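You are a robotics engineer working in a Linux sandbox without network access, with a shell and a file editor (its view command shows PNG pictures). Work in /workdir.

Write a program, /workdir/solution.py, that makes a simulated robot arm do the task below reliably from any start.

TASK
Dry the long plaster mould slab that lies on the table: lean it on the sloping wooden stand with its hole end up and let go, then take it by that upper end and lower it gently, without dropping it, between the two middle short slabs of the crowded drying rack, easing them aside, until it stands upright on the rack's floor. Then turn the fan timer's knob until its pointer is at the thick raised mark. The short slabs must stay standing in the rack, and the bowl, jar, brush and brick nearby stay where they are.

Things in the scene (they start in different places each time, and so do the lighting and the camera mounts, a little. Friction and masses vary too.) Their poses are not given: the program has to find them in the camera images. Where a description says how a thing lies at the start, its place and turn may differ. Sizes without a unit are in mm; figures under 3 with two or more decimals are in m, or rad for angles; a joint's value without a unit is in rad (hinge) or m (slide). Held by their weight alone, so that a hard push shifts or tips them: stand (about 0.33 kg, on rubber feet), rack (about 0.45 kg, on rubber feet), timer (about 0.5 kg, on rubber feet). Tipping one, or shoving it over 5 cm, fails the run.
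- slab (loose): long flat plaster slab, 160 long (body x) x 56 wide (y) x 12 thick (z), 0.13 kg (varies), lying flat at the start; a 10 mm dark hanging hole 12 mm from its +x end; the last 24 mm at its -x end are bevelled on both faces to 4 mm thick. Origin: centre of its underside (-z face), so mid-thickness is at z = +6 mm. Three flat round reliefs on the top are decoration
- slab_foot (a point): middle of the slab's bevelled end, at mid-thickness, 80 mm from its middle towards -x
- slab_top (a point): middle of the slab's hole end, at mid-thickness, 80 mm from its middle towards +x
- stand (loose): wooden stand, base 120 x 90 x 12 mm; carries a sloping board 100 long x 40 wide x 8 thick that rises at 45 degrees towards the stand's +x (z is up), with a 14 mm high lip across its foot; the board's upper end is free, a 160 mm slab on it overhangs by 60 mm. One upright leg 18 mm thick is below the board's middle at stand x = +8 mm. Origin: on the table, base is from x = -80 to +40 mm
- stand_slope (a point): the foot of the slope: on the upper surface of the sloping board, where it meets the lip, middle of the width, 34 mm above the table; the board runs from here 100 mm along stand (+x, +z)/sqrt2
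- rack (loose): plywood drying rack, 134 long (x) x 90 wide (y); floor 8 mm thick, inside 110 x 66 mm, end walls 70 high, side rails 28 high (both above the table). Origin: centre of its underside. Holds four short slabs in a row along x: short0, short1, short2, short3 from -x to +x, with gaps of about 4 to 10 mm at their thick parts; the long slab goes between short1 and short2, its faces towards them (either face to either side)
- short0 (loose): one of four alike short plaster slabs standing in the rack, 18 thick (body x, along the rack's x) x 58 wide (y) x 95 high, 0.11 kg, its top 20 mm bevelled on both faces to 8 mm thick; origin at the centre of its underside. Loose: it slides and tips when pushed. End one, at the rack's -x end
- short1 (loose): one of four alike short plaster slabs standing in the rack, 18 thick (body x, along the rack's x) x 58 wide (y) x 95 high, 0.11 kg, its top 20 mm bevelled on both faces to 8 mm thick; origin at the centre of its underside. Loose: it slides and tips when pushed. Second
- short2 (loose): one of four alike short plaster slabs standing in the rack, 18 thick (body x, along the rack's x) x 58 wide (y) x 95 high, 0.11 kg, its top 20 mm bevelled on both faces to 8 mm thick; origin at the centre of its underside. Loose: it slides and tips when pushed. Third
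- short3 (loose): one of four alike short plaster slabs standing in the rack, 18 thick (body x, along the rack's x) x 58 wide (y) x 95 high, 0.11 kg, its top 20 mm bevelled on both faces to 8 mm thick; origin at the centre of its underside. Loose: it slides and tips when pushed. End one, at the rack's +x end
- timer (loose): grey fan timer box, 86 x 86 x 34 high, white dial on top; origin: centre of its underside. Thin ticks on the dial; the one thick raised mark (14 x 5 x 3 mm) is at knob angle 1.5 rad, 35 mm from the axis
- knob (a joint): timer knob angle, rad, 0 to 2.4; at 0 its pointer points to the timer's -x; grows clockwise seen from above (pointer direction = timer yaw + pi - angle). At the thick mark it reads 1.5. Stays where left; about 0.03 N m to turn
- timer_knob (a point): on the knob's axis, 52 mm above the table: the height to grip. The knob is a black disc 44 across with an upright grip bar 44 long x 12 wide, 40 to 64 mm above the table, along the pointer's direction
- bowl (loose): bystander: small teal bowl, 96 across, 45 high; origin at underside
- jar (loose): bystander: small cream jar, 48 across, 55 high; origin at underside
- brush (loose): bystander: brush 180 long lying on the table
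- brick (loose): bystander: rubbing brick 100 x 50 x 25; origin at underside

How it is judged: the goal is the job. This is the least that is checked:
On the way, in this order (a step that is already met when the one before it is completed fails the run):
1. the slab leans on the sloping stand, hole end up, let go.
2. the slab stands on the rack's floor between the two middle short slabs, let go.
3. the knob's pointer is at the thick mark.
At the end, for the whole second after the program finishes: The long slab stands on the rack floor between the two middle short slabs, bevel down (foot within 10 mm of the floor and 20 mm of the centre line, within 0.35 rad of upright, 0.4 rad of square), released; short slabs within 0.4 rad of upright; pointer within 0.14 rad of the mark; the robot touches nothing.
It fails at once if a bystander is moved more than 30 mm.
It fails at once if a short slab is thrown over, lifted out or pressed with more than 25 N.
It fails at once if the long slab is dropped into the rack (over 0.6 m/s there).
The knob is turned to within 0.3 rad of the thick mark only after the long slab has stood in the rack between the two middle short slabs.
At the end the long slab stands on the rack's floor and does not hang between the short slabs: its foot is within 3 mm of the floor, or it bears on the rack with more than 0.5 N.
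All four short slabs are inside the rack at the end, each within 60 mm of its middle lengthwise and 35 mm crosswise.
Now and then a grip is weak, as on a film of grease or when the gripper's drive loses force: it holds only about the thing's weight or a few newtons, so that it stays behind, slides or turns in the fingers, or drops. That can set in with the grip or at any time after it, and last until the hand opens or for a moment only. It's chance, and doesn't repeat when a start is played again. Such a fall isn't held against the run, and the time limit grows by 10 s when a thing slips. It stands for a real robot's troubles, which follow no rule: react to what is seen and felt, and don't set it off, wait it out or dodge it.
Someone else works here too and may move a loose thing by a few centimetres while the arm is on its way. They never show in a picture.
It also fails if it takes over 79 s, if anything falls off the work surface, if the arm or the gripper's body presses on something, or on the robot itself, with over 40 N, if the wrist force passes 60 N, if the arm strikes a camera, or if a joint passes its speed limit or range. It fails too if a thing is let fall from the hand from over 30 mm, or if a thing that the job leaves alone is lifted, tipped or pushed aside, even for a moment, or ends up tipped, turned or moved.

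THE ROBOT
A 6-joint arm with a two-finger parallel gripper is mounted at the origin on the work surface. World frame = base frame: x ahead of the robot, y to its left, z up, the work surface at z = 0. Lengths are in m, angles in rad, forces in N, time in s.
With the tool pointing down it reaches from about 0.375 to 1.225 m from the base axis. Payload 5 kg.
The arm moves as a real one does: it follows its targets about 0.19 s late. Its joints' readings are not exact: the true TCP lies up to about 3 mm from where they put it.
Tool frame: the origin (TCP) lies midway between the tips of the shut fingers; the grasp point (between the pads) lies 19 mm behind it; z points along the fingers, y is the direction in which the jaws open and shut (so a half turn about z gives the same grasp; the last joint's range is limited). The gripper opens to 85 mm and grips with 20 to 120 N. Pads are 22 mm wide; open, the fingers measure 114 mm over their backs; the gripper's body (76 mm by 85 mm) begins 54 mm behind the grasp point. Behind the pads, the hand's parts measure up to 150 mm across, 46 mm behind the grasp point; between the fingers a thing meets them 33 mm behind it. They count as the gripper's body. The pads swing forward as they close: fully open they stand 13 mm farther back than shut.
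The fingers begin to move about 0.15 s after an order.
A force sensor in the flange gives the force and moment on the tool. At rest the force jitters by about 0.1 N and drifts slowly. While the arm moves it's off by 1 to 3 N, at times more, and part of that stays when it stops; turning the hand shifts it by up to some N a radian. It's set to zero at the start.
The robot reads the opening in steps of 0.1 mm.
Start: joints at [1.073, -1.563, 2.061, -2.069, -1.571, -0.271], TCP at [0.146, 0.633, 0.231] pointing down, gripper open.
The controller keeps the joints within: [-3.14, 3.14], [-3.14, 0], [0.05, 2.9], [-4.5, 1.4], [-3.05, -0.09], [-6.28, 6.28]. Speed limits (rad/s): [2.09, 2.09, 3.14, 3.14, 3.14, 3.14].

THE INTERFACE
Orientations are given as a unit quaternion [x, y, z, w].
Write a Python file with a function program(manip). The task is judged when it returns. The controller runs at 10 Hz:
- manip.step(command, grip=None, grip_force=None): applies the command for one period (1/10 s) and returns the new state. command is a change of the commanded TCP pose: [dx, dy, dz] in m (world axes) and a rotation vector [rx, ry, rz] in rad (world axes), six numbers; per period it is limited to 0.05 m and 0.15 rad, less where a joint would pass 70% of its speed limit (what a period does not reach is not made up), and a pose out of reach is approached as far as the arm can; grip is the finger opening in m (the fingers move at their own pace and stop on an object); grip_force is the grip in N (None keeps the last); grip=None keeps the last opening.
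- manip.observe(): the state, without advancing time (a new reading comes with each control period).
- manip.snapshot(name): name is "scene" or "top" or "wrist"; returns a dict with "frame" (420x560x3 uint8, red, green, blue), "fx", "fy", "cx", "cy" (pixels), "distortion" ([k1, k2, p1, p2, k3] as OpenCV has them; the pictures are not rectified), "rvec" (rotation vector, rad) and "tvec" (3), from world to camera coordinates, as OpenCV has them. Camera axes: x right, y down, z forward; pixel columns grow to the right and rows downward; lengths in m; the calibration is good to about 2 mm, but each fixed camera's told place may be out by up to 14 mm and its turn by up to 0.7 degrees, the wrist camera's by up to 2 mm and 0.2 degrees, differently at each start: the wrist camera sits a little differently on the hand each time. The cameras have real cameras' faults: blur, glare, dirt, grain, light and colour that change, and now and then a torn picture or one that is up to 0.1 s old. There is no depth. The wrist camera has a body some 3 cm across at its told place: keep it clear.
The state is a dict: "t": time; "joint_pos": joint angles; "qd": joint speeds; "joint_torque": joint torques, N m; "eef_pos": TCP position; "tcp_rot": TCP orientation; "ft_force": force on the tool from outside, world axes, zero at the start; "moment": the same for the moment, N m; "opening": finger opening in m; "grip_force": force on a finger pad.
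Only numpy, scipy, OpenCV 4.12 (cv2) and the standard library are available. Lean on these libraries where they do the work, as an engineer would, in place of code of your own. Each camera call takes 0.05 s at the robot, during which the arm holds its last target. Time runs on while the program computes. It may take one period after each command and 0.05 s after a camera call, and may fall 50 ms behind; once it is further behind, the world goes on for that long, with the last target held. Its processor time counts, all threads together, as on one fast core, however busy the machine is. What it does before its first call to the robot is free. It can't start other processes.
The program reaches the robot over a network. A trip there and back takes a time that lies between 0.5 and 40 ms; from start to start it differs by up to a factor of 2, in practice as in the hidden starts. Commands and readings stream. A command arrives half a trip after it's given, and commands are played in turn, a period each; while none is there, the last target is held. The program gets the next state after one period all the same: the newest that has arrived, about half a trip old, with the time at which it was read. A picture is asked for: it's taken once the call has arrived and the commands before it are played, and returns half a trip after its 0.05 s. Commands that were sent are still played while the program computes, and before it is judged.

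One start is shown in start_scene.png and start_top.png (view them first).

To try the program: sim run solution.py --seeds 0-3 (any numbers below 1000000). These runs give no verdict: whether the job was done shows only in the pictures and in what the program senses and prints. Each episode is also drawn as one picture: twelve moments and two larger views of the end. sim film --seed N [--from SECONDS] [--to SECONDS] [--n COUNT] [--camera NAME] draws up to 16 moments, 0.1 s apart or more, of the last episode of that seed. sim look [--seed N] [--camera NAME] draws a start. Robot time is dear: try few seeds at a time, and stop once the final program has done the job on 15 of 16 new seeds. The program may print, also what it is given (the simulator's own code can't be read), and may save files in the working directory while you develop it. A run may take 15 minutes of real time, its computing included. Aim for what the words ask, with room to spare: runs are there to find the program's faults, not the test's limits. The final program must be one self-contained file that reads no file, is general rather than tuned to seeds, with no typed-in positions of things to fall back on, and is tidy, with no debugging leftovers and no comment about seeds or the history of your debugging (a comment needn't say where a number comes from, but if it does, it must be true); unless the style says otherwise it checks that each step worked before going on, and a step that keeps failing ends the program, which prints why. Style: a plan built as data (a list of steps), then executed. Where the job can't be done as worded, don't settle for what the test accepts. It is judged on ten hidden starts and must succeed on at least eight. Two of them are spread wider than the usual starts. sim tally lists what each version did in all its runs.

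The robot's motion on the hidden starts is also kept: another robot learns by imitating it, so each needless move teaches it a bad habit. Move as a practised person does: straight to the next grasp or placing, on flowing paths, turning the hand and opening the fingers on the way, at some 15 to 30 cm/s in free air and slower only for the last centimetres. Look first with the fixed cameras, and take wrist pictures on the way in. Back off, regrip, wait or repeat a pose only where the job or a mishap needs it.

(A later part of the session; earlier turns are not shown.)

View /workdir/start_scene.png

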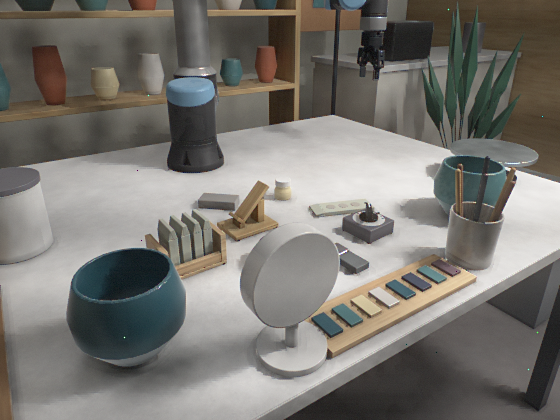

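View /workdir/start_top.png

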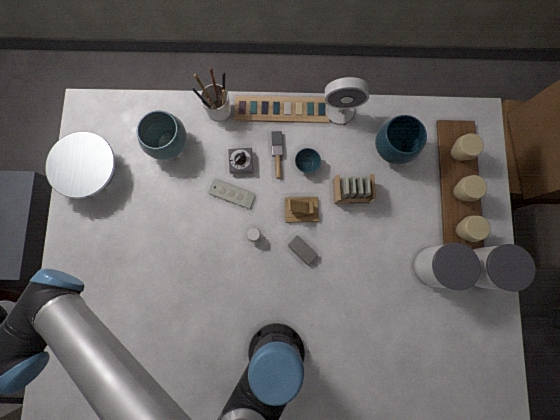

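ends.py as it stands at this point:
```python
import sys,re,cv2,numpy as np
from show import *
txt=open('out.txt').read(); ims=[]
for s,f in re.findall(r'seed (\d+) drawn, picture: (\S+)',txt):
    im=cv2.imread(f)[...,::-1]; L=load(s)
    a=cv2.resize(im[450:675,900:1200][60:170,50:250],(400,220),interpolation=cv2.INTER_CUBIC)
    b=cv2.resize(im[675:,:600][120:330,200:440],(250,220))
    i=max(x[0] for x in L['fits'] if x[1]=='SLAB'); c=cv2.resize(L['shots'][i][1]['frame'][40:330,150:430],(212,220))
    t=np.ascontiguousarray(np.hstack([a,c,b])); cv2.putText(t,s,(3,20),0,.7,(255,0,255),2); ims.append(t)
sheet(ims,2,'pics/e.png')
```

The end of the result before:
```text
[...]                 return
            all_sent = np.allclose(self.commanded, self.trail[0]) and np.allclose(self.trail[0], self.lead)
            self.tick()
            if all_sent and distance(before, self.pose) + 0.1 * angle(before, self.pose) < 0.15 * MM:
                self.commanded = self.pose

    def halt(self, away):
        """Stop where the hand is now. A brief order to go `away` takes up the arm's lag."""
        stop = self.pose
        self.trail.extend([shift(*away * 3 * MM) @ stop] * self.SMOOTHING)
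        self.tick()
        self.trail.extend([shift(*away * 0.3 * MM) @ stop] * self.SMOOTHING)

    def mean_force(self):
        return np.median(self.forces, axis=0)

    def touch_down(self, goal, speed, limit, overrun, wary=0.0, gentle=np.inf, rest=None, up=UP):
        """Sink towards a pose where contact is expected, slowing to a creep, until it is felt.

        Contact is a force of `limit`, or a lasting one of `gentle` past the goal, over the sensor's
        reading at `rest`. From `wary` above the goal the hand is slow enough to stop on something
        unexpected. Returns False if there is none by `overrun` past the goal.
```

```bash
cd /workdir && python3 ends.py; sed -n 700,1020p solution.py
```

```bash
cd /workdir && sed -n 1020,1400p solution.py
```

View /workdir/pics/e.png

```text
        unexpected. Returns False if there is none by `overrun` past the goal.
        """
        def height(pose):
            return (pose[:3, 3] - goal[:3, 3]) @ up

        felt = False
        while not felt and height(self.pose) > -overrun and height(self.lead) > -overrun - 5 * MM:
            ahead = height(self.lead)
            pace = min(max(3 * (ahead - MM), CREEP), max(4 * (ahead - wary), WARY), speed)
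            self.tick(shift(*up * (ahead - pace * PERIOD)) @ goal)
            if rest is None and angle(self.pose, goal) < 0.08:
                rest = self.mean_force()
            if rest is not None:
                felt = ((self.force - rest) @ up > limit
                        or height(self.pose) < 0 and (self.mean_force() - rest) @ up > gentle)
        self.halt(up)
        return felt

    def close(self, width):
        """Grip a thing of a known width."""
        self.grip = 0.0
        for period in range(15):
            before = self.opening
            self.tick()
            if period >= 2 and abs(before - self.opening) < 0.5 * MM and before < width + 4 * MM:
                break
        if abs(self.opening - width) > 4 * MM:
            raise Mishap(f"the fingers closed to {self.opening / MM:.0f} mm, not {width / MM:.0f} mm")
        self.holding = width

    def release(self, opening):
        """Open the fingers and return as soon as they are clear."""
        clear = min(self.opening + 6 * MM, opening - 2 * MM)
        self.holding, self.grip = None, opening
        for _ in range(10):
            self.tick()
            if self.opening > clear:
                return


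# ------------------------------------------------------------------------------------------ job

SLAB_WIDTH, SLAB_THICKNESS, BAR_WIDTH = 56 * MM, 12 * MM, 12 * MM
RACK_FLOOR, SHORT_TOP, SLAB_TOP_IN_RACK = 8 * MM, 103 * MM, 168 * MM
CENTRE_OF_MASS = 4 * MM     # from the slab's middle towards its hole
WIDE_OPEN, HALF_OPEN = 74 * MM, 38 * MM
POINTING_DOWN = turn(x=np.pi)
FOOT = shift(-80 * MM)
LEANING = (shift(SLOPE_FOOT[0] * MM, 0, SLOPE_FOOT[1] * MM) @ turn(y=-np.pi / 4)
           @ shift(80 * MM, 0, 6 * MM))                 # the slab in the stand's frame
UPRIGHT = shift(z=80 * MM) @ turn(y=-np.pi / 2)         # the slab on its foot
END_GRIP = shift(50 * MM) @ turn(y=-np.pi / 2) @ turn(z=np.pi / 2)      # the tool in the slab's frame
EVEN_ROW = [shift(x * MM, 0, RACK_FLOOR) for x in (-38.4, -12.8, 12.8, 38.4)]
MIN_RADIUS = 0.39   # how near to its base the arm can bring the hand, with a margin
GOOD = 0.6      # the score of a fit that can be trusted


def within_reach(pose):
    """The pose, moved outwards if it is too near the robot's base."""
    return shift(*pose[:2, 3] * max(0.0, MIN_RADIUS / from_base(pose) - 1)) @ pose


class Thing:
    """A thing on the table whose pose is kept up to date with wrist pictures."""
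    NEARBY = grid(x=span(0.06, 0.005), y=span(0.06, 0.005), rz=span(0.24, 0.12))

    def __init__(self, name, model, min_points, height=0.0, contents=lambda pose: ()):
        self.name, self.model, self.min_points = name, model, min_points
        self.height, self.contents = height, contents
        self.expect(None)

    def expect(self, pose, level=True):
        """Start afresh from a rough pose; a thing that is not `level` may lie on something."""
        self.pose, self.level = pose, level
        self.seen = self.steady = False

    def update(self, picture, others):
        """Refit the pose and return the fit, if the picture shows the thing.

        It is steady once two pictures in a row agree.
        """
        def refit(pose):
            return fit(picture, self.model, pose, (X, Y, Z, RZ) if self.level else ALL_AXES,
                       [*others, *self.contents(pose)])

        self.steady = False
        found = refit(self.pose)
        if found.count < self.min_points:
            return None
        if not self.seen or found.score < 0.75 or distance(found.pose, self.pose) > 6 * MM:
            start = search(picture, self.model, self.pose, self.NEARBY,
                           [*others, *self.contents(self.pose)], 3.0)
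            found = best_first([found, refit(start)])[0]
        found = refit(found.pose)
        pose, lift = found.pose, found.pose[2, 3] - self.height
        if found.score < GOOD or found.count < self.min_points or self.level and abs(lift) > 0.02:
            return None
        if self.level:
            # A picture gives distance less well than the table's height does.
            ray = pose[:3, 3] - picture.centre
            pose = shift(*ray * (-0.7 * lift / ray[2])) @ pose
        change = np.abs(difference(self.pose, pose))
        self.steady = self.seen and np.all(change < (2 * MM, 2 * MM, 4 * MM, 0.06, 0.06, 0.03))
        self.pose, self.seen = pose, True
        return found


class Job:
    """What is known of the scene, and the actions and checks that the plan is made of."""

    def __init__(self, manip):
        self.manip = manip
        self.arm = Arm(manip)
        self.mount = inv(self.arm.pose) @ self.picture("wrist").pose
        self.home = self.arm.pose
        self.shorts = list(EVEN_ROW)        # in the rack's frame
        self.on_stand = None                # the slab in the stand's frame, while it leans there
        self.in_hand = None                 # the slab in the tool frame, while it is held
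        self.in_rack = None                 # the slab in the rack's frame, once it is there
        self.fallen = False                 # whether the slab has been dropped among the other things
        self.seated = False                 # whether it was felt to reach the rack's floor
        self.knob_angle = 0.0
        self.slab = Thing("slab", SLAB, 95, 6 * MM)
        self.stand = Thing("stand", STAND, 60, contents=self.stand_load)
        self.rack = Thing("rack", RACK, 120, contents=self.rack_load)
        self.timer = Thing("timer", TIMER, 130, contents=lambda pose: [(KNOB, self.knob(pose))])

    def stand_load(self, stand):
        return [] if self.on_stand is None else [(SLAB, stand @ self.on_stand)]

    def rack_load(self, rack):
        return [(SHORT, rack @ short) for short in self.shorts]

    def furniture(self):
        things = (self.stand, self.rack, self.timer)
        return [body for thing in things for body in [(thing.model, thing.pose), *thing.contents(thing.pose)]]

    def knob(self, timer):
        return timer @ turn(z=np.pi - self.knob_angle)

    # Looking

    def picture(self, camera):
        return Picture(self.manip.snapshot(camera))

    def wrist_view(self):
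        """A wrist picture, the hand's pose in it, and the hand as an obstacle to sight."""
        picture = self.picture("wrist")
        tool = picture.pose @ inv(self.mount)
        return picture, tool, [(hand_model(self.arm.opening), tool)]

    def look_at_slab(self):
        picture, _, hand = self.wrist_view()
        self.slab.update(picture, hand)

    def look_at_stand(self):
        picture, tool, hand = self.wrist_view()
        self.refit_flat_grip(picture, tool, hand)
        self.stand.update(picture, hand + [(SLAB, tool @ self.in_hand)])

    def refit_flat_grip(self, picture, tool, hand):
        """Find out whether the slab has slid or turned between fingers that hold it across."""
        pose, free = tool @ self.in_hand, (X, Y, Z, RY, RZ)
        found = fit(picture, SLAB, pose, free, hand)
        if found.score < 0.75:
            slips = grid(x=span(0.04, 0.003), z=span(0.009, 0.003), ry=span(0.8, 0.08))
            slipped = fit(picture, SLAB, search(picture, SLAB, pose, slips, hand, 3.0), free, hand)
            found = best_first([found, slipped])[0]
        if found.score > 0.7 and (distance(pose, found.pose) > 6 * MM or angle(pose, found.pose) > 0.1):
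            self.in_hand = inv(tool) @ found.pose

    def refit_end_grip(self, picture, tool, hand):
        """Find out whether the slab has slid down between fingers that hold its upper end."""
        pose = tool @ self.in_hand
        depth = inv(self.in_hand)[0, 3] - END_GRIP[0, 3]
        slides = np.arange(depth - 28 * MM, depth + 4 * MM, MM)
        offsets = grid(x=slides, z=span(2 * MM, 0.5 * MM), y=span(1.5 * MM, 1.5 * MM))
        scores = Outline(picture, SLAB, pose, hand).scores(pose @ offsets, SHARP)
        slide = offsets[scores.argmax(), 0, 3]
        unslid = scores[np.abs(offsets[:, 0, 3]) < 5 * MM].max()
        if scores.max() > max(unslid + 0.1, 0.5):
            self.in_hand = self.in_hand @ shift(slide)

    def look_at_leaning_slab(self):
        picture, _, hand = self.wrist_view()
        stand = self.stand.update(picture, hand)
        if stand:
            others = hand + [(STAND, stand.pose)]
            offsets = grid(y=span(8 * MM, MM), z=span(4 * MM, MM))
            pose = search(picture, SLAB, self.stand.pose @ self.on_stand, offsets, others)
            found = fit(picture, SLAB, pose, (Y, Z), others)
            if found.score > GOOD:
                self.on_stand = inv(self.stand.pose) @ found.pose

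    def look_at_rack(self):
        picture, tool, hand = self.wrist_view()
        self.refit_end_grip(picture, tool, hand)
        hand = hand + [(SLAB, tool @ self.in_hand)]
        rack = self.rack.update(picture, hand)
        for i in (1, 2) if rack else ():
            neighbours = [body for k, body in enumerate(self.rack_load(rack.pose)) if k != i]
            others = hand + neighbours + [(RACK, rack.pose)]
            offsets = grid(x=span(6 * MM, 0.5 * MM))
            pose = search(picture, SHORT, rack.pose @ EVEN_ROW[i], offsets, others, SHARP)
            found = fit(picture, SHORT, pose, (X, Y), others)
            if found.score > 0.4:
                self.shorts[i] = inv(rack.pose) @ found.pose

    def read_knob(self, picture, timer, hand=()):
        """Update the knob's angle, and say whether the picture showed it."""
        angles = np.arange(-0.1, 2.5, 0.03)
        pose = search(picture, KNOB, self.knob(timer), grid(rz=self.knob_angle - angles), hand, SHARP)
        found = fit(picture, KNOB, pose, (RZ,), hand)
        readable = found.count > 70 and found.score > 0.4
        if readable:
            self.knob_angle = wrap(yaw(timer) + np.pi - yaw(found.pose))
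        return readable

    def look_at_timer(self):
        picture, _, hand = self.wrist_view()
        found = self.timer.update(picture, hand)
        if found:
            # Only the mark tells the box's four sides apart.
            quarters = found.pose @ grid(rz=np.arange(4) * np.pi / 2)
            timer = best_first(fit(picture, TIMER, pose, (RZ,), hand) for pose in quarters)[0].pose
            self.timer.pose = self.timer.pose @ turn(z=yaw(timer) - yaw(found.pose))
            self.timer.steady &= self.read_knob(picture, timer, hand)

    def slab_on_stand(self, picture, hand):
        """The best fit of the slab as leaning on the stand."""
        stand = self.stand.pose
        others = hand + [(STAND, stand)]
        offsets = grid(x=span(0.012, 0.003), y=span(0.018, 0.003), rz=span(0.2, 0.05))
        pose = search(picture, SLAB, stand @ LEANING, offsets, others, 3.0)
        return fit(picture, SLAB, pose, (X, Y, Z, RZ), others)

    def slab_in_rack(self, picture, hand, reach):
        """The best fit of the slab as standing in the gap, its foot up to `reach` above the floor."""
        pose = self.rack.pose @ self.in_rack
        others = hand + [(RACK, self.rack.pose)] + self.rack_load(self.rack.pose)
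        offsets = FOOT @ grid(x=np.arange(0, reach, 0.003), y=span(0.004, 0.002), z=span(0.002, 0.002),
                              ry=span(0.12, 0.015)) @ inv(FOOT)
        pose = search(picture, SLAB, pose, offsets, others)
        return fit(picture, SLAB, pose, (X, Y, Z, RY), others)

    def confirm(self, thing, look):
        """Look, and again if need be, until two pictures agree on where a thing is."""
        for _ in range(5):
            look()
            if thing.steady:
                return True
            self.arm.tick()
        return False

    def close_in(self, thing, look, goal, far, near, speed):
        """Go from `goal(far)` to `goal(near)`, following the thing in wrist pictures."""
        for _ in range(3):
            self.arm.move(lambda: goal(near), speed, look)
            if not self.confirm(thing, look):
                raise Mishap(f"the {thing.name} is not to be seen where it was")
            if distance(self.arm.lead, goal(near)) < 8 * MM:
                return
            self.arm.move(goal((far + near) / 2), NEAR)
        raise Mishap(f"the {thing.name} does not keep still")

    # Actions

    def survey(self):
        """Find the things roughly with the fixed cameras."""
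        top, side = self.picture("top"), self.picture("scene")
        taken = []
        for thing in (self.timer, self.stand, self.rack, self.slab):
            model = SLAB_FACE if thing is self.slab else thing.model
            contents = self.rack_load if thing is self.rack else lambda pose: ()
            found = find_in_both(top, side, model, thing.height, contents, taken)
            if found.score < GOOD:
                raise Mishap(f"the fixed cameras do not show the {thing.name}")
            thing.expect(found.pose)
            taken.append(found.pose)
        self.read_knob(top, self.timer.pose)

    def flat_grasp(self, along=CENTRE_OF_MASS, back=0.0):
        """The hand's pose that holds the lying slab across, the finger tips 4 mm from its underside."""
        return self.lying() @ shift(along, 0, back - 2 * MM - pad_setback(SLAB_WIDTH)) @ POINTING_DOWN

    def lying(self):
        return on_table(self.slab.pose, 6 * MM) if self.slab.level else self.slab.pose

    def reach_for_slab(self):
        """Bring the open fingers down on either side of the slab's centre of mass."""
        arm = self.arm

        def grasp(back=0.0):
            return self.flat_grasp(back=back)

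        if distance(arm.lead, grasp()) > 0.14:
            arm.move(lambda: grasp(0.11), FAST, self.look_at_slab)
        if not self.slab.seen and not self.confirm(self.slab, self.look_at_slab):
            raise Mishap("the slab is not to be seen where it was")
        self.close_in(self.slab, self.look_at_slab, grasp, 0.11, 0.035, NEAR)
        arm.move(grasp(0.018), NEAR)
        arm.move(grasp(), SLOW)
        arm.settle(3 * MM)

    def roomy_grasps(self):
        """Ways to grip a fallen slab that keep the hand off the known things, the plainest first."""
        furniture = self.furniture()
        way_in = np.vstack([hand_points(WIDE_OPEN) - (0, 0, back) for back in np.arange(0, 0.07, 0.01)])
        places = np.arange(-0.05, 0.071, 0.015)
        grasps = []
        for along, pitch, roll in itertools.product(places, span(0.6, 0.3), span(0.15, 0.15)):
            back = 4 * MM * abs(pitch) + 10 * MM * abs(roll)
            grasp = self.flat_grasp(along, back) @ turn(x=roll, y=pitch)
            room = clearance(apply(grasp, way_in), furniture)
            if room > MM:
                effort = 10 * abs(along - CENTRE_OF_MASS) + abs(pitch) + 3 * abs(roll)
                grasps.append((effort + tilt(grasp @ POINTING_DOWN) - 100 * min(room, 8 * MM), grasp))
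        return [grasp for _, grasp in sorted(grasps, key=lambda entry: entry[0])]

    def feel_for_slab(self):
        """Reach for a slab that has fallen among other things, where the hand finds room."""
```

```text
        """Reach for a slab that has fallen among other things, where the hand finds room."""
        arm = self.arm
        arm.move(within_reach(on_table(self.slab.pose, self.slab.pose[2, 3] + 0.13) @ POINTING_DOWN), FAST)
        if self.spot_slab() != "pick":
            raise Mishap("the slab is not to be seen where it was")
        blocked = []
        for grasp in self.roomy_grasps():
            if len(blocked) < 2 and all(distance(grasp, other) > 0.035 for other in blocked):
                arm.move(grasp @ shift(z=-0.11), NEAR)
                arm.move(grasp @ shift(z=-0.065), NEAR)
                arm.settle(4 * MM)
                arm.touch_down(grasp, 1.4 * WARY, 3, 0.0, up=-grasp[:3, 2])
                if distance(arm.pose, grasp) < 4 * MM:
                    return
                blocked.append(grasp)
                arm.move(grasp @ shift(z=-0.11), NEAR)
        raise Mishap("there is no room for the fingers beside the slab")

    def pick_flat(self):
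        """Grip the lying slab across its width and lift it."""
        arm = self.arm
        arm.grip = WIDE_OPEN
        self.in_rack = None
        if self.fallen:
            self.feel_for_slab()
        else:
            self.reach_for_slab()
        arm.close(SLAB_WIDTH)
        self.in_hand = inv(arm.pose) @ self.lying()
        arm.move(arm.lead @ shift(z=-0.05 if self.fallen else -0.015), NEAR)
        arm.move(raised(arm.lead, 0.1 if self.fallen else 0.075), FAST)

    def lean(self):
        """Carry the slab in from beside the stand, which it would hide otherwise, and lay it on."""
        arm = self.arm
        side = np.sign((inv(self.stand.pose) @ arm.pose)[1, 3])
        if from_base(self.stand.pose @ shift(y=side * 0.085)) < MIN_RADIUS:
            side = -side

        def beside(x, y):
            place = on_table(self.stand.pose) @ shift(x, side * y - self.mount[1, 3])
            hand = place @ turn(y=-0.1) @ POINTING_DOWN
            return within_reach(raised(hand, 0.14 - lowest(hand @ self.in_hand)))

        def laid():
            return self.stand.pose @ LEANING @ shift(3 * MM) @ inv(self.in_hand)

        arm.move(beside(0.05, 0.076), FAST)
        for aside in (0.076, 0.12):
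            arm.move(lambda: beside(0.0, aside), NEAR, self.look_at_stand)
            if self.confirm(self.stand, self.look_at_stand):
                break
        else:
            raise Mishap("the stand is not to be seen where it was")
        arm.move(raised(laid(), 0.028), NEAR)
        felt = arm.touch_down(laid(), SLOW, 4, 9 * MM, gentle=1.3)
        if not felt or distance(arm.pose, laid()) > 10 * MM:
            arm.move(raised(arm.lead, 0.06), NEAR)
            raise Mishap("the slab did not meet the stand where it should")
        arm.release(WIDE_OPEN)
        self.in_hand = None
        arm.move(arm.lead @ shift(z=-0.05), NEAR)

    def take_end(self):
        """Swing the hand round to the slab's upper end, grip it by its faces and lift it off."""
        arm = self.arm

        def slab():
            return self.stand.pose @ self.on_stand

        def grasp(back=0.0):
            return slab() @ shift(back) @ grip

        grip = min(either_way(END_GRIP), key=lambda g: from_base(slab() @ g @ self.mount))
        arm.grip = HALF_OPEN
        if angle(arm.lead, grasp()) > 0.5:
            arm.move(between(arm.lead, grasp(), 0.65, slab() @ shift(0.11, 0, 0.05)), FAST)
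        arm.move(grasp(0.07), NEAR)
        self.close_in(self.stand, self.look_at_leaning_slab, grasp, 0.07, 0.04, SLOW)
        arm.move(grasp(), SLOW)
        arm.settle(3 * MM)
        arm.close(SLAB_THICKNESS)
        self.in_hand, self.on_stand, self.in_rack = inv(grip), None, None
        arm.move(raised(arm.lead @ shift(z=-0.03), 0.01), NEAR)
        arm.move(raised(arm.lead, 0.07), FAST)

    def over_gap(self, foot_height, aside=0.0):
        """The hand's pose that holds the slab upright, its foot at a height in line with the gap."""
        gap = (self.shorts[1][0, 3] + self.shorts[2][0, 3]) / 2
        feet = either_way(self.rack.pose @ shift(gap, aside, foot_height))
        return nearest([foot @ UPRIGHT @ inv(self.in_hand) for foot in feet], self.arm.lead)

    def foot_above_floor(self):
        return self.arm.pose[2, 3] - self.over_gap(RACK_FLOOR)[2, 3]

    def insert(self):
        """Lower the slab, foot first, between the middle short slabs and let it go."""
        arm = self.arm
        high, low = SHORT_TOP + 0.045, SHORT_TOP + 0.015
        self.in_rack = inv(self.rack.pose) @ self.over_gap(RACK_FLOOR) @ self.in_hand
        self.seated = False
        arm.move(self.over_gap(high), FAST)
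        self.close_in(self.rack, self.look_at_rack, self.over_gap, high, low, SLOW)
        self.in_rack = inv(self.rack.pose) @ self.over_gap(RACK_FLOOR) @ self.in_hand
        arm.move(self.over_gap(SHORT_TOP + 0.006), SLOW / 2)
        rest = arm.mean_force()

        def lower(limit, aside=0.0):
            goal = self.over_gap(RACK_FLOOR, aside)
            return arm.touch_down(goal, SLOW, limit, 26 * MM, wary=28 * MM, rest=rest)

        felt = lower(6)
        if self.foot_above_floor() > 8 * MM:
            self.refit_end_grip(*self.wrist_view())
        for aside in (3.5 * MM, -3.5 * MM):
            if self.foot_above_floor() > 14 * MM:       # it may have met a side rail
                arm.move(raised(arm.lead, 5 * MM), WARY)
                felt = lower(10, aside)
        self.seated = felt and self.foot_above_floor() < 8 * MM
        arm.release(HALF_OPEN)
        self.in_hand = None
        self.clear_rack()

    def clear_rack(self):
        self.arm.rise_to(SLAB_TOP_IN_RACK + 0.04, NEAR)

    def press_home(self):
        """If the slab slid in the fingers or out of them, push it to the floor with their shut tips."""
        if self.seated:
            return
        arm = self.arm
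        top = self.rack.pose @ self.in_rack @ shift(80 * MM)
        seated = nearest(either_way(on_table(self.rack.pose) @ turn(z=np.pi / 2) @ POINTING_DOWN), arm.lead)
        seated[:3, 3] = *top[:2, 3], self.rack.pose[2, 3] + SLAB_TOP_IN_RACK
        arm.grip = 0.0
        arm.move(raised(seated, top[2, 3] + 0.025 - seated[2, 3]), NEAR)
        arm.settle(4 * MM)
        felt = arm.touch_down(seated, 2 * WARY, 8, 8 * MM, wary=25 * MM)
        height = arm.pose[2, 3] - seated[2, 3]
        self.in_rack = shift(z=seated[2, 3] - top[2, 3]) @ self.in_rack
        arm.move(raised(arm.lead, 0.01), SLOW)
        arm.grip = HALF_OPEN
        self.clear_rack()
        if not felt or height > 5 * MM:
            raise Mishap("the slab's upper end is not felt at the right height")

    def turn_knob(self):
        """Grip the knob's bar and turn it to the mark."""
        arm = self.arm

        def grasp(back=0.0):
            bar = self.knob(on_table(self.timer.pose)) @ shift(z=46 * MM + back)
            return nearest(either_way(bar @ POINTING_DOWN), arm.lead)

        arm.grip = HALF_OPEN
        if not self.timer.steady:
            arm.move(lambda: grasp(0.12), FAST, self.look_at_timer)
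        self.close_in(self.timer, self.look_at_timer, grasp, 0.12, 0.04, NEAR)
        arm.move(grasp(), SLOW)
        arm.settle(3 * MM)
        arm.close(BAR_WIDTH)
        arm.move(arm.lead @ turn(z=MARK_ANGLE - self.knob_angle), SLOW)
        arm.settle(2 * MM)
        arm.release(HALF_OPEN)
        self.knob_angle = MARK_ANGLE
        arm.move(raised(arm.lead, 0.06), NEAR)

    # Checks

    def check_held(self):
        if not self.arm.holding:
            raise Mishap("the slab is not in the fingers")

    def check_leaning(self):
        for _ in range(3):
            picture, _, hand = self.wrist_view()
            found = self.slab_on_stand(picture, hand)
            if found.score > GOOD:
                self.note_leaning(found.pose)
                return
            self.arm.tick()
        raise Mishap("the slab is not seen on the stand")

    def note_leaning(self, slab):
        """Board and lip fix how high a leaning slab is; the picture gives the rest."""
        offset = inv(self.stand.pose @ LEANING) @ slab
        along = offset[0, 3] if offset[0, 3] > 7 * MM else 0.0
        self.on_stand = LEANING @ shift(along, offset[1, 3]) @ turn(z=yaw(offset))

    def check_standing(self):
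        for _ in range(3):
            picture, _, hand = self.wrist_view()
            if self.slab_in_rack(picture, hand, 0.01).score > GOOD:
                return
            self.arm.tick()
        raise Mishap("the slab is not seen standing in the rack")

    def check_knob(self):
        self.timer.expect(self.timer.pose)
        if not self.confirm(self.timer, self.look_at_timer):
            raise Mishap("the timer is not to be seen")
        if abs(self.knob_angle - MARK_ANGLE) > 0.07:
            raise Mishap(f"the knob stands at {self.knob_angle:.2f} rad")
        self.arm.settle(3 * MM)

    # Recovery: each returns the name of the step to go on with, or None to try the same again

    def spot_slab(self):
        """The step to go on with if a wrist picture shows where the slab has got to."""
        self.arm.settle(3 * MM)
        picture, _, hand = self.wrist_view()
        for thing in (self.stand, self.rack):
            if distance(on_table(self.arm.pose), thing.pose) < 0.16:
                thing.update(picture, hand)
        leaning = self.slab_on_stand(picture, hand)
        if leaning.score > 0.72 and leaning.count > 70:
            self.note_leaning(leaning.pose)
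            return "take"
        fallen = find_fallen(picture, hand + self.furniture())
        if fallen and fallen[0].score > 0.7:
            pose = fallen[0].pose
            level = tilt(pose) < 0.06 and pose[2, 3] < 0.012
            self.fallen |= not level or distance(pose, self.slab.pose) > 0.02
            self.slab.expect(on_table(pose, 6 * MM) if level else pose, level)
            return "pick"
        if self.in_rack is not None:
            standing = self.slab_in_rack(picture, hand, 0.08)
            if standing.score > 0.7 and standing.count > 30:
                self.in_rack = inv(self.rack.pose) @ standing.pose
                return "press"
        return None

    def recover_slab(self):
        """Look for a slab that is no longer in the fingers: from here, from above, then from afar."""
        arm = self.arm
        if arm.holding:
            return None
        lost = arm.pose if self.in_hand is None else arm.last_held @ self.in_hand
        if self.in_rack is not None and distance(on_table(lost), on_table(self.rack.pose)) > 0.04:
            self.in_rack = None
        if self.in_rack is not None:
            if arm.lead[2, 3] < arm.pose[2, 3]:
                arm.halt(UP)
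            self.clear_rack()
        elif self.in_hand is None:
            arm.release(WIDE_OPEN)
            arm.move(arm.lead @ shift(z=-0.04), NEAR)
        self.in_hand = self.on_stand = None
        arm.release(WIDE_OPEN)

        def look_down_on(place, aside=(0.0, 0.0)):
            arm.rise_to(0.16, FAST)
            above = shift(*place[:2, 3], 0.27) @ turn(z=yaw(arm.lead)) @ shift(*aside)
            arm.move(within_reach(above @ POINTING_DOWN), FAST)
            return self.spot_slab()

        step = self.spot_slab() or look_down_on(lost) or look_down_on(lost, (-0.08, 0.12))
        if not step:
            arm.move(raised(self.home, 0.07), FAST)
            arm.settle(0.02)
            found = find_in_both(self.picture("top"), self.picture("scene"), SLAB, 6 * MM,
                                 taken=[self.timer.pose, self.rack.pose])
            step = look_down_on(found.pose)
        if not step:
            raise Mishap("the slab is not to be seen in a pose that it can be taken from")
        return step

    def recover_knob(self):
        self.arm.release(HALF_OPEN)
        self.arm.rise_to(0.11 if self.timer.steady else 0.22, NEAR)


# ----------------------------------------------------------------------------------------- plan

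Step = namedtuple("Step", "name purpose action check recovery")

PLAN = [
    Step("survey", "find the things", Job.survey, None, None),
    Step("pick", "pick the slab up", Job.pick_flat, Job.check_held, Job.recover_slab),
    Step("lean", "lean the slab on the stand", Job.lean, Job.check_leaning, Job.recover_slab),
    Step("take", "take the slab by its upper end", Job.take_end, Job.check_held, Job.recover_slab),
    Step("insert", "stand the slab in the rack", Job.insert, Job.check_standing, Job.recover_slab),
    Step("press", "make sure that it is on the rack's floor", Job.press_home, None, Job.recover_slab),
    Step("knob", "turn the knob to the mark", Job.turn_knob, Job.check_knob, Job.recover_knob),
]
ATTEMPTS = 4


def program(manip):
    """Work through the plan; after a mishap, go on from the step that the scene calls for."""
    job = Job(manip)
    names = [step.name for step in PLAN]
    failures = Counter()
    index = 0
    while index < len(PLAN):
        step = PLAN[index]
        try:
            step.action(job)
            if step.check:
                step.check(job)
        except Mishap as mishap:
            failures[step.name] += 1
            print(f"{job.arm.state['t']:.1f} s: could not {step.purpose}: {mishap}")
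            if failures[step.name] == ATTEMPTS:
                print(f"Giving up after {ATTEMPTS} attempts to {step.purpose}.")
                return
            try:
                resume = step.recovery(job) if step.recovery else None
            except Mishap as reason:
                print(f"Giving up: {reason}.")
                return
            index = names.index(resume or step.name)
        else:
            print(f"{job.arm.state['t']:.1f} s: done: {step.purpose}")
            index += 1
```

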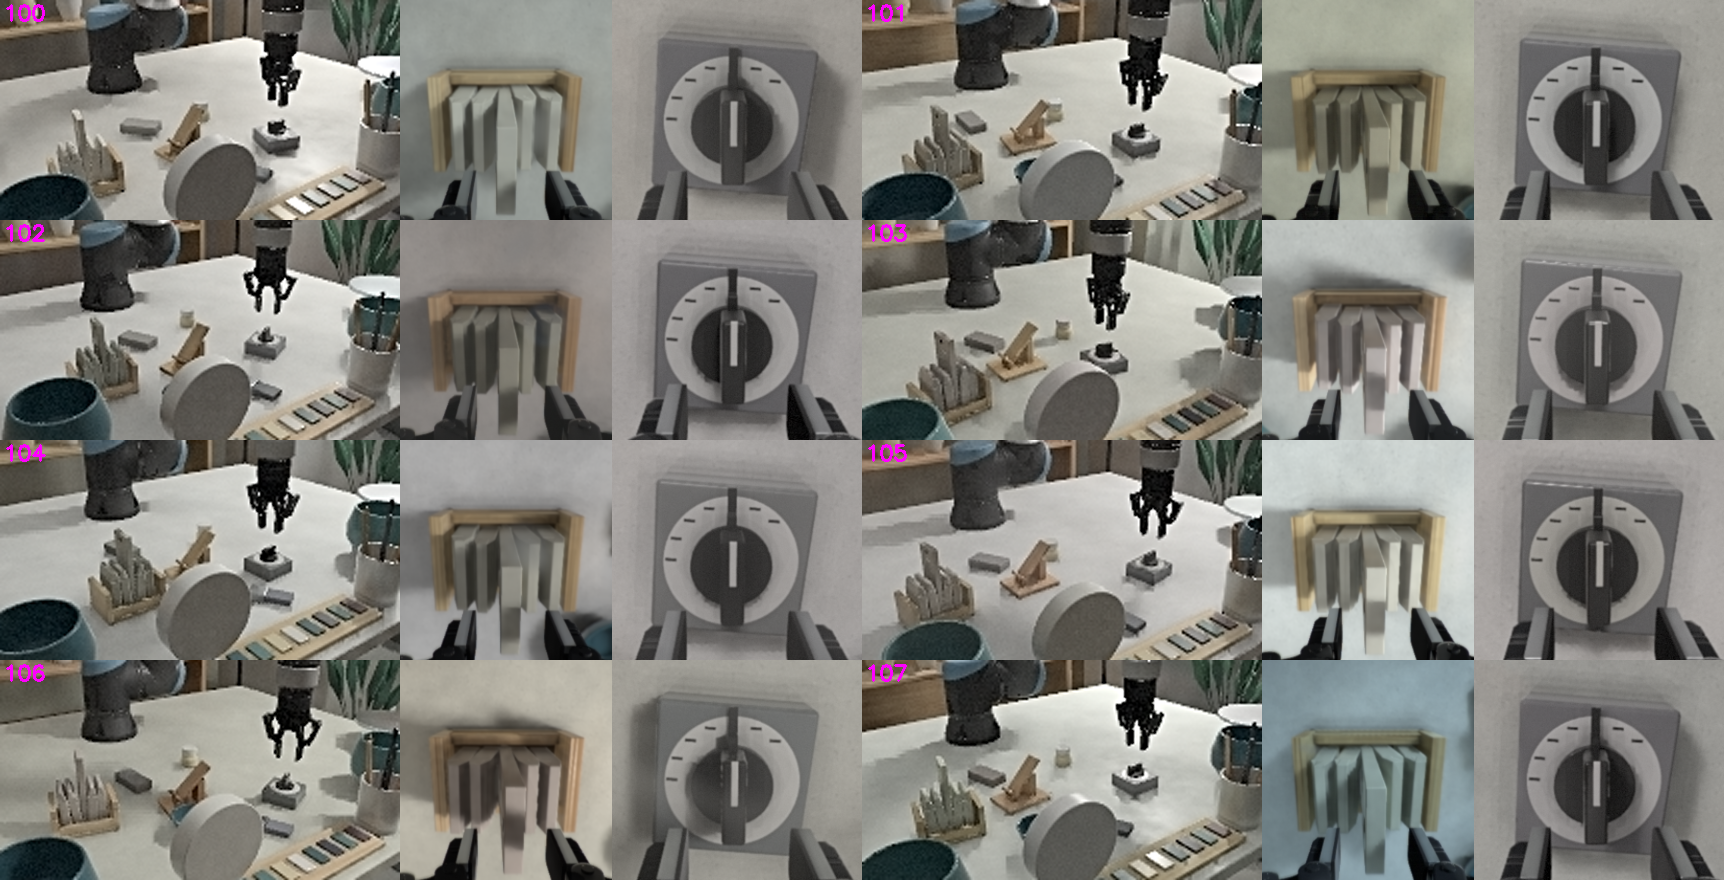

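```bash
cd /workdir && sim run solution.py --seeds 108-115 | tee out_final.txt | grep -v "done: \(find\|make sure\)" | cut -c1-260
```

```text
seed 108: ran (27.92 s, 0.64 s of it while the program computed)
  peaks (forces smoothed over 0.04 s; joint_speed as a share of its limit): {'wrist_N': 21.56, 'joint_speed': 0.44}; upsets: ['slab was moved 27 mm at 2.2 s']
  printed:
    5.2 s: done: pick the slab up
    9.2 s: done: lean the slab on the stand
    13.5 s: done: take the slab by its upper end
    20.0 s: done: stand the slab in the rack
    26.6 s: done: turn the knob to the mark
seed 109: ran (27.95 s, 0.52 s of it while the program computed)
  peaks (forces smoothed over 0.04 s; joint_speed as a share of its limit): {'wrist_N': 15.31, 'joint_speed': 0.41}
  printed:
    5.2 s: done: pick the slab up
    9.3 s: done: lean the slab on the stand
    13.6 s: done: take the slab by its upper end
    19.8 s: done: stand the slab in the rack
    26.6 s: done: turn the knob to the mark
seed 110: ran (28.59 s, 0.58 s of it while the program computed)
  peaks (forces smoothed over 0.04 s; joint_speed as a share of its limit): {'wrist_N': 27.4, 'joint_speed': 0.51}
  printed:
    5.2 s: done: pick the slab up
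    9.6 s: done: lean the slab on the stand
    13.9 s: done: take the slab by its upper end
    20.3 s: done: stand the slab in the rack
    27.3 s: done: turn the knob to the mark
seed 111: ran (28.69 s, 0.56 s of it while the program computed)
  peaks (forces smoothed over 0.04 s; joint_speed as a share of its limit): {'wrist_N': 25.28, 'joint_speed': 0.42}
  printed:
    5.5 s: done: pick the slab up
    9.6 s: done: lean the slab on the stand
    13.9 s: done: take the slab by its upper end
    20.4 s: done: stand the slab in the rack
    27.4 s: done: turn the knob to the mark
seed 112: ran (27.4 s, 0.56 s of it while the program computed)
  peaks (forces smoothed over 0.04 s; joint_speed as a share of its limit): {'wrist_N': 23.15, 'joint_speed': 0.39}
  printed:
    4.9 s: done: pick the slab up
    8.9 s: done: lean the slab on the stand
    13.2 s: done: take the slab by its upper end
    19.6 s: done: stand the slab in the rack
    26.1 s: done: turn the knob to the mark
seed 113: ran (27.52 s, 0.56 s of it while the program computed)
  peaks (forces smoothed over 0.04 s; joint_speed as a share of its limit): {'wrist_N': 25.9, 'joint_speed': 0.4}
  printed:
    5.2 s: done: pick the slab up
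    8.6 s: done: lean the slab on the stand
    12.9 s: done: take the slab by its upper end
    19.6 s: done: stand the slab in the rack
    26.2 s: done: turn the knob to the mark
seed 114: ran (27.54 s, 0.48 s of it while the program computed)
  peaks (forces smoothed over 0.04 s; joint_speed as a share of its limit): {'wrist_N': 22.38, 'joint_speed': 0.4}
  printed:
    5.0 s: done: pick the slab up
    8.9 s: done: lean the slab on the stand
    13.2 s: done: take the slab by its upper end
    19.8 s: done: stand the slab in the rack
    26.2 s: done: turn the knob to the mark
seed 115: ran (28.26 s, 0.65 s of it while the program computed)
  peaks (forces smoothed over 0.04 s; joint_speed as a share of its limit): {'wrist_N': 16.14, 'joint_speed': 0.38}
  printed:
    5.1 s: done: pick the slab up
    9.1 s: done: lean the slab on the stand
    13.2 s: done: take the slab by its upper end
    19.9 s: done: stand the slab in the rack
    26.9 s: done: turn the knob to the mark
seed 108 drawn, picture: /workdir/pics/film_64_108.png
seed 109 drawn, picture: /workdir/pics/film_64_109.png
seed 110 drawn, picture: /workdir/pics/film_64_110.png
seed 111 drawn, picture: /workdir/pics/film_64_111.png
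seed 112 drawn, picture: /workdir/pics/film_64_112.png
seed 113 drawn, picture: /workdir/pics/film_64_113.png
seed 114 drawn, picture: /workdir/pics/film_64_114.png
seed 115 drawn, picture: /workdir/pics/film_64_115.png
8 run
```

```bash
cd /workdir && python3 - <<'E'
import cv2,numpy as np,glob
rows=[]
fs=[(s,f'pics/film_64_{s}.png') for s in range(108,116)]
for s,f in fs:
    im=cv2.imread(f)
    a=cv2.resize(im[450:675,900:1200][60:170,50:250],(560,308),interpolation=cv2.INTER_CUBIC)
    b=cv2.resize(im[675:,:600][120:330,200:440],(350,308))
    t=np.ascontiguousarray(np.hstack([a,b])); cv2.putText(t,str(s),(3,20),0,.7,(255,0,255),2); rows.append(t)
cv2.imwrite('pics/e.png',np.vstack([np.hstack(rows[i:i+2]) for i in range(0,8,2)]))
E
sim tally; grep -n "seed\|debug\|open(" solution.py; python3 -m pyflakes solution.py 2>&1 | head
```

View /workdir/pics/e.png

View /workdir/pics/film_64_110.png

```text
versions 1-3: 18 runs
version 4, dev.py: 1 runs, on seeds 0; peak wrist force 64 N, highest fall 0 mm, largest shift of a thing to be left alone 0 mm
version 5, dev.py: 1 runs, on seeds 0; peak wrist force 49 N, highest fall 0 mm, largest shift of a thing to be left alone 0 mm
version 6, dev.py: 4 runs, on seeds 1-4; peak wrist force 61 N, highest fall 0 mm, largest shift of a thing to be left alone 0 mm
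version 7, dev.py: 4 runs, on seeds 1,4-6; peak wrist force 30 N, highest fall 0 mm, largest shift of a thing to be left alone 0 mm
version 8, dev.py: 1 runs, on seeds 7; peak wrist force 23 N, highest fall 88 mm, largest shift of a thing to be left alone 0 mm
version 9, dev.py: 4 runs, on seeds 8-11; peak wrist force 46 N, highest fall 87 mm, largest shift of a thing to be left alone 1 mm
version 10, dev.py: 2 runs, on seeds 8-9; peak wrist force 18 N, highest fall 92 mm, largest shift of a thing to be left alone 0 mm
version 11, dev.py: 1 runs, on seeds 8; peak wrist force 29 N, highest fall 106 mm, largest shift of a thing to be left alone 1 mm
version 12, dev.py: 8 runs, on seeds 12-19; peak wrist force 32 N, highest fall 0 mm, largest shift of a thing to be left alone 0 mm
version 13, dev.py: 4 runs, on seeds 20-23; peak wrist force 26 N, highest fall 1 mm, largest shift of a thing to be left alone 0 mm
version 14, dev.py: 8 runs, on seeds 100-107; peak wrist force 25 N, highest fall 1 mm, largest shift of a thing to be left alone 0 mm
version 15, solution.py as it stands: 8 runs, on seeds 108-115; peak wrist force 27 N, highest fall 1 mm, largest shift of a thing to be left alone 0 mm
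```

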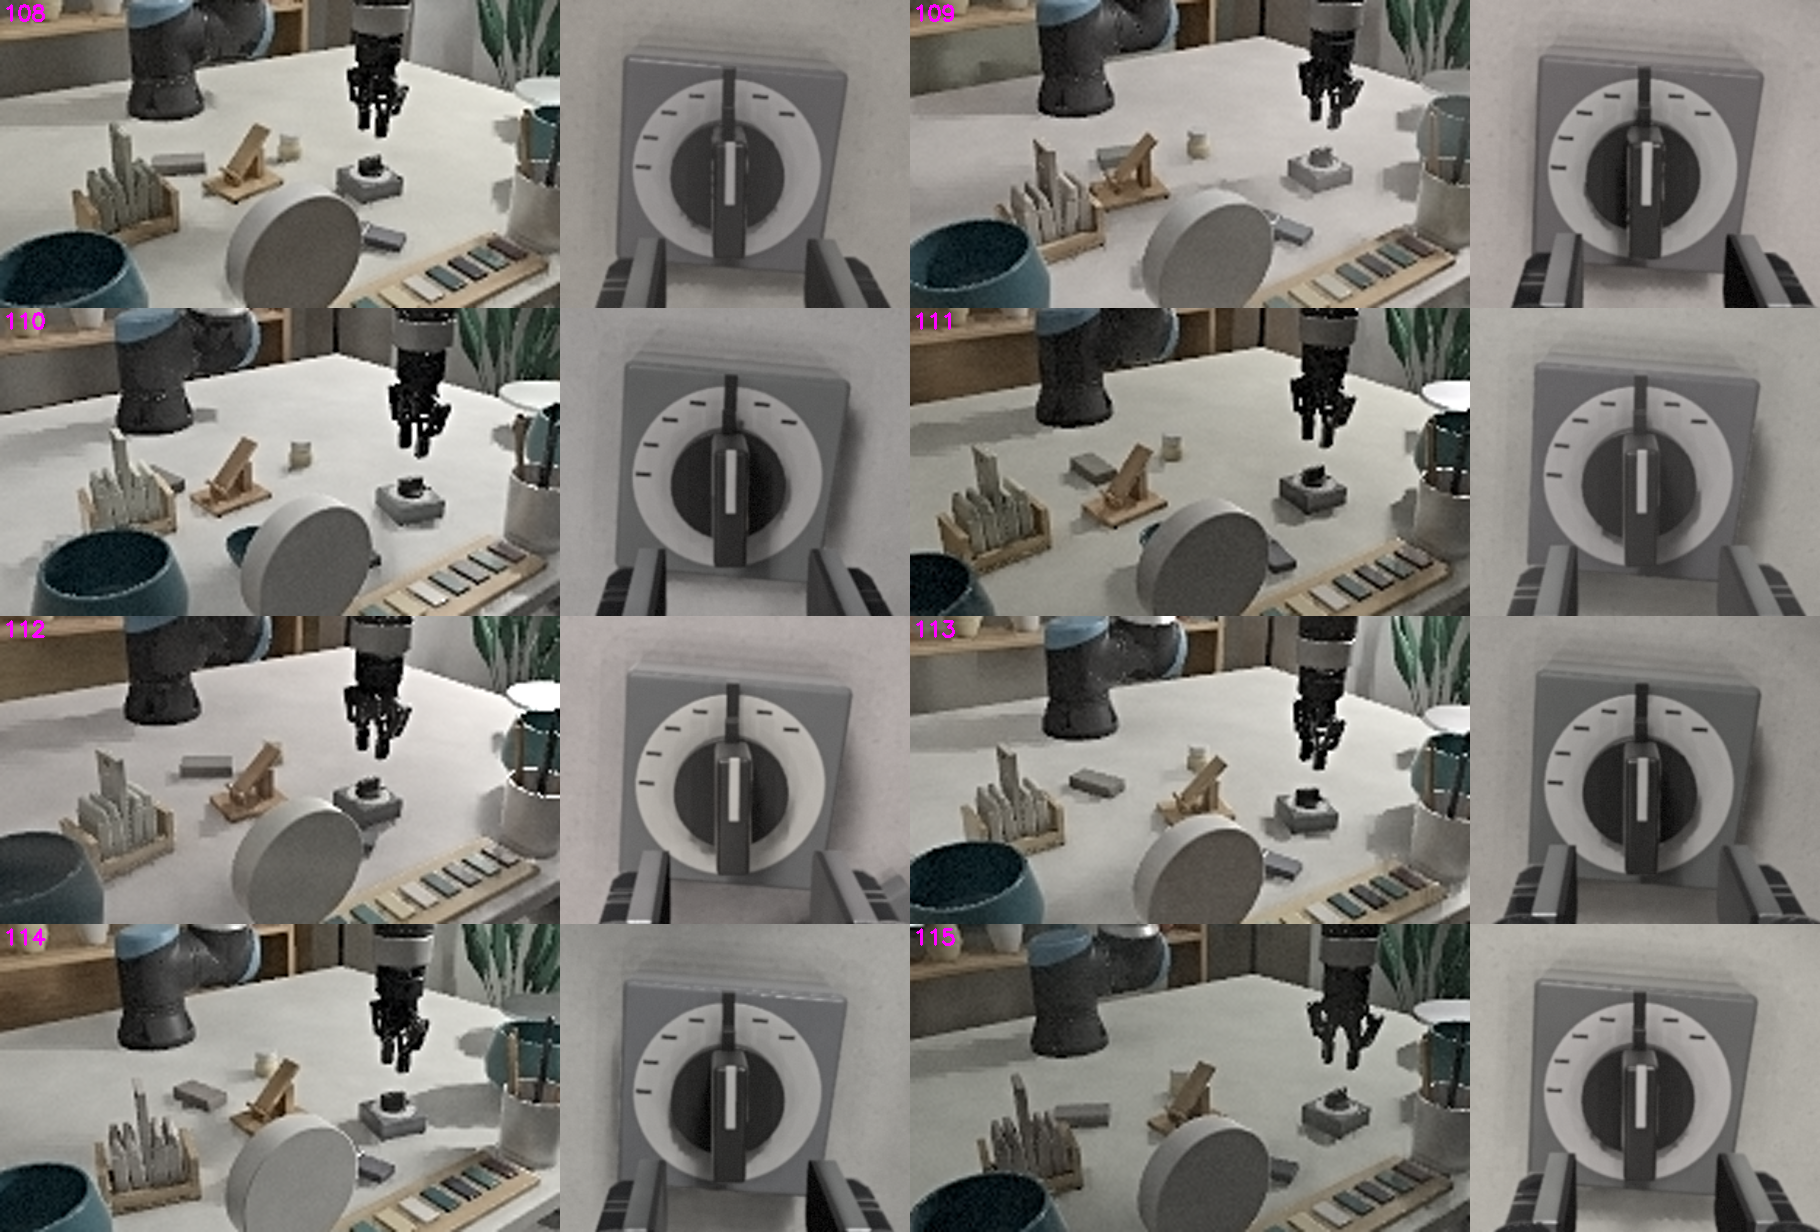

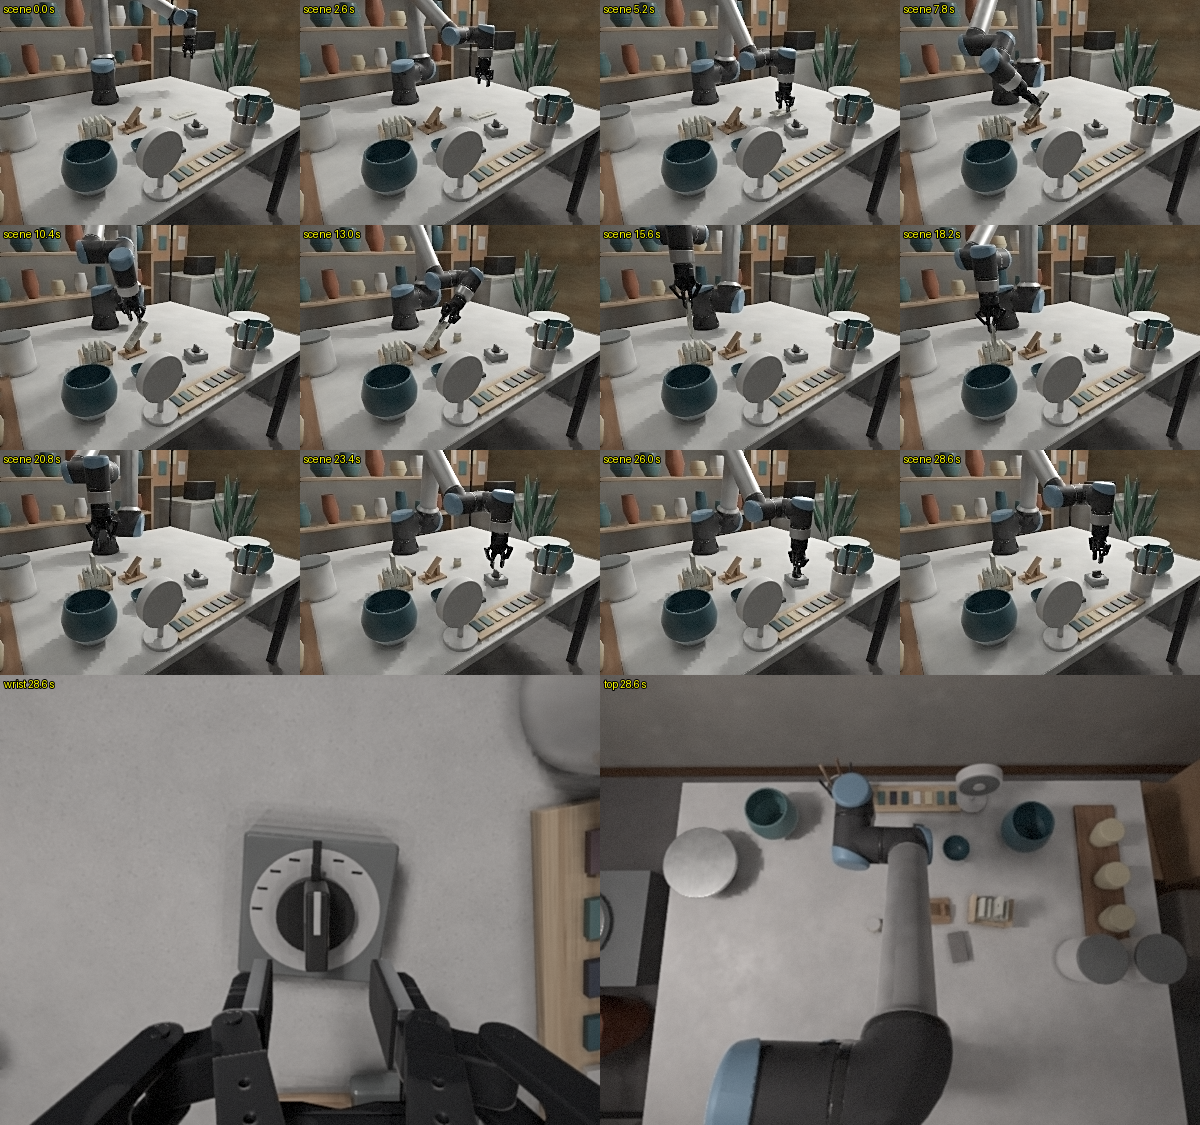

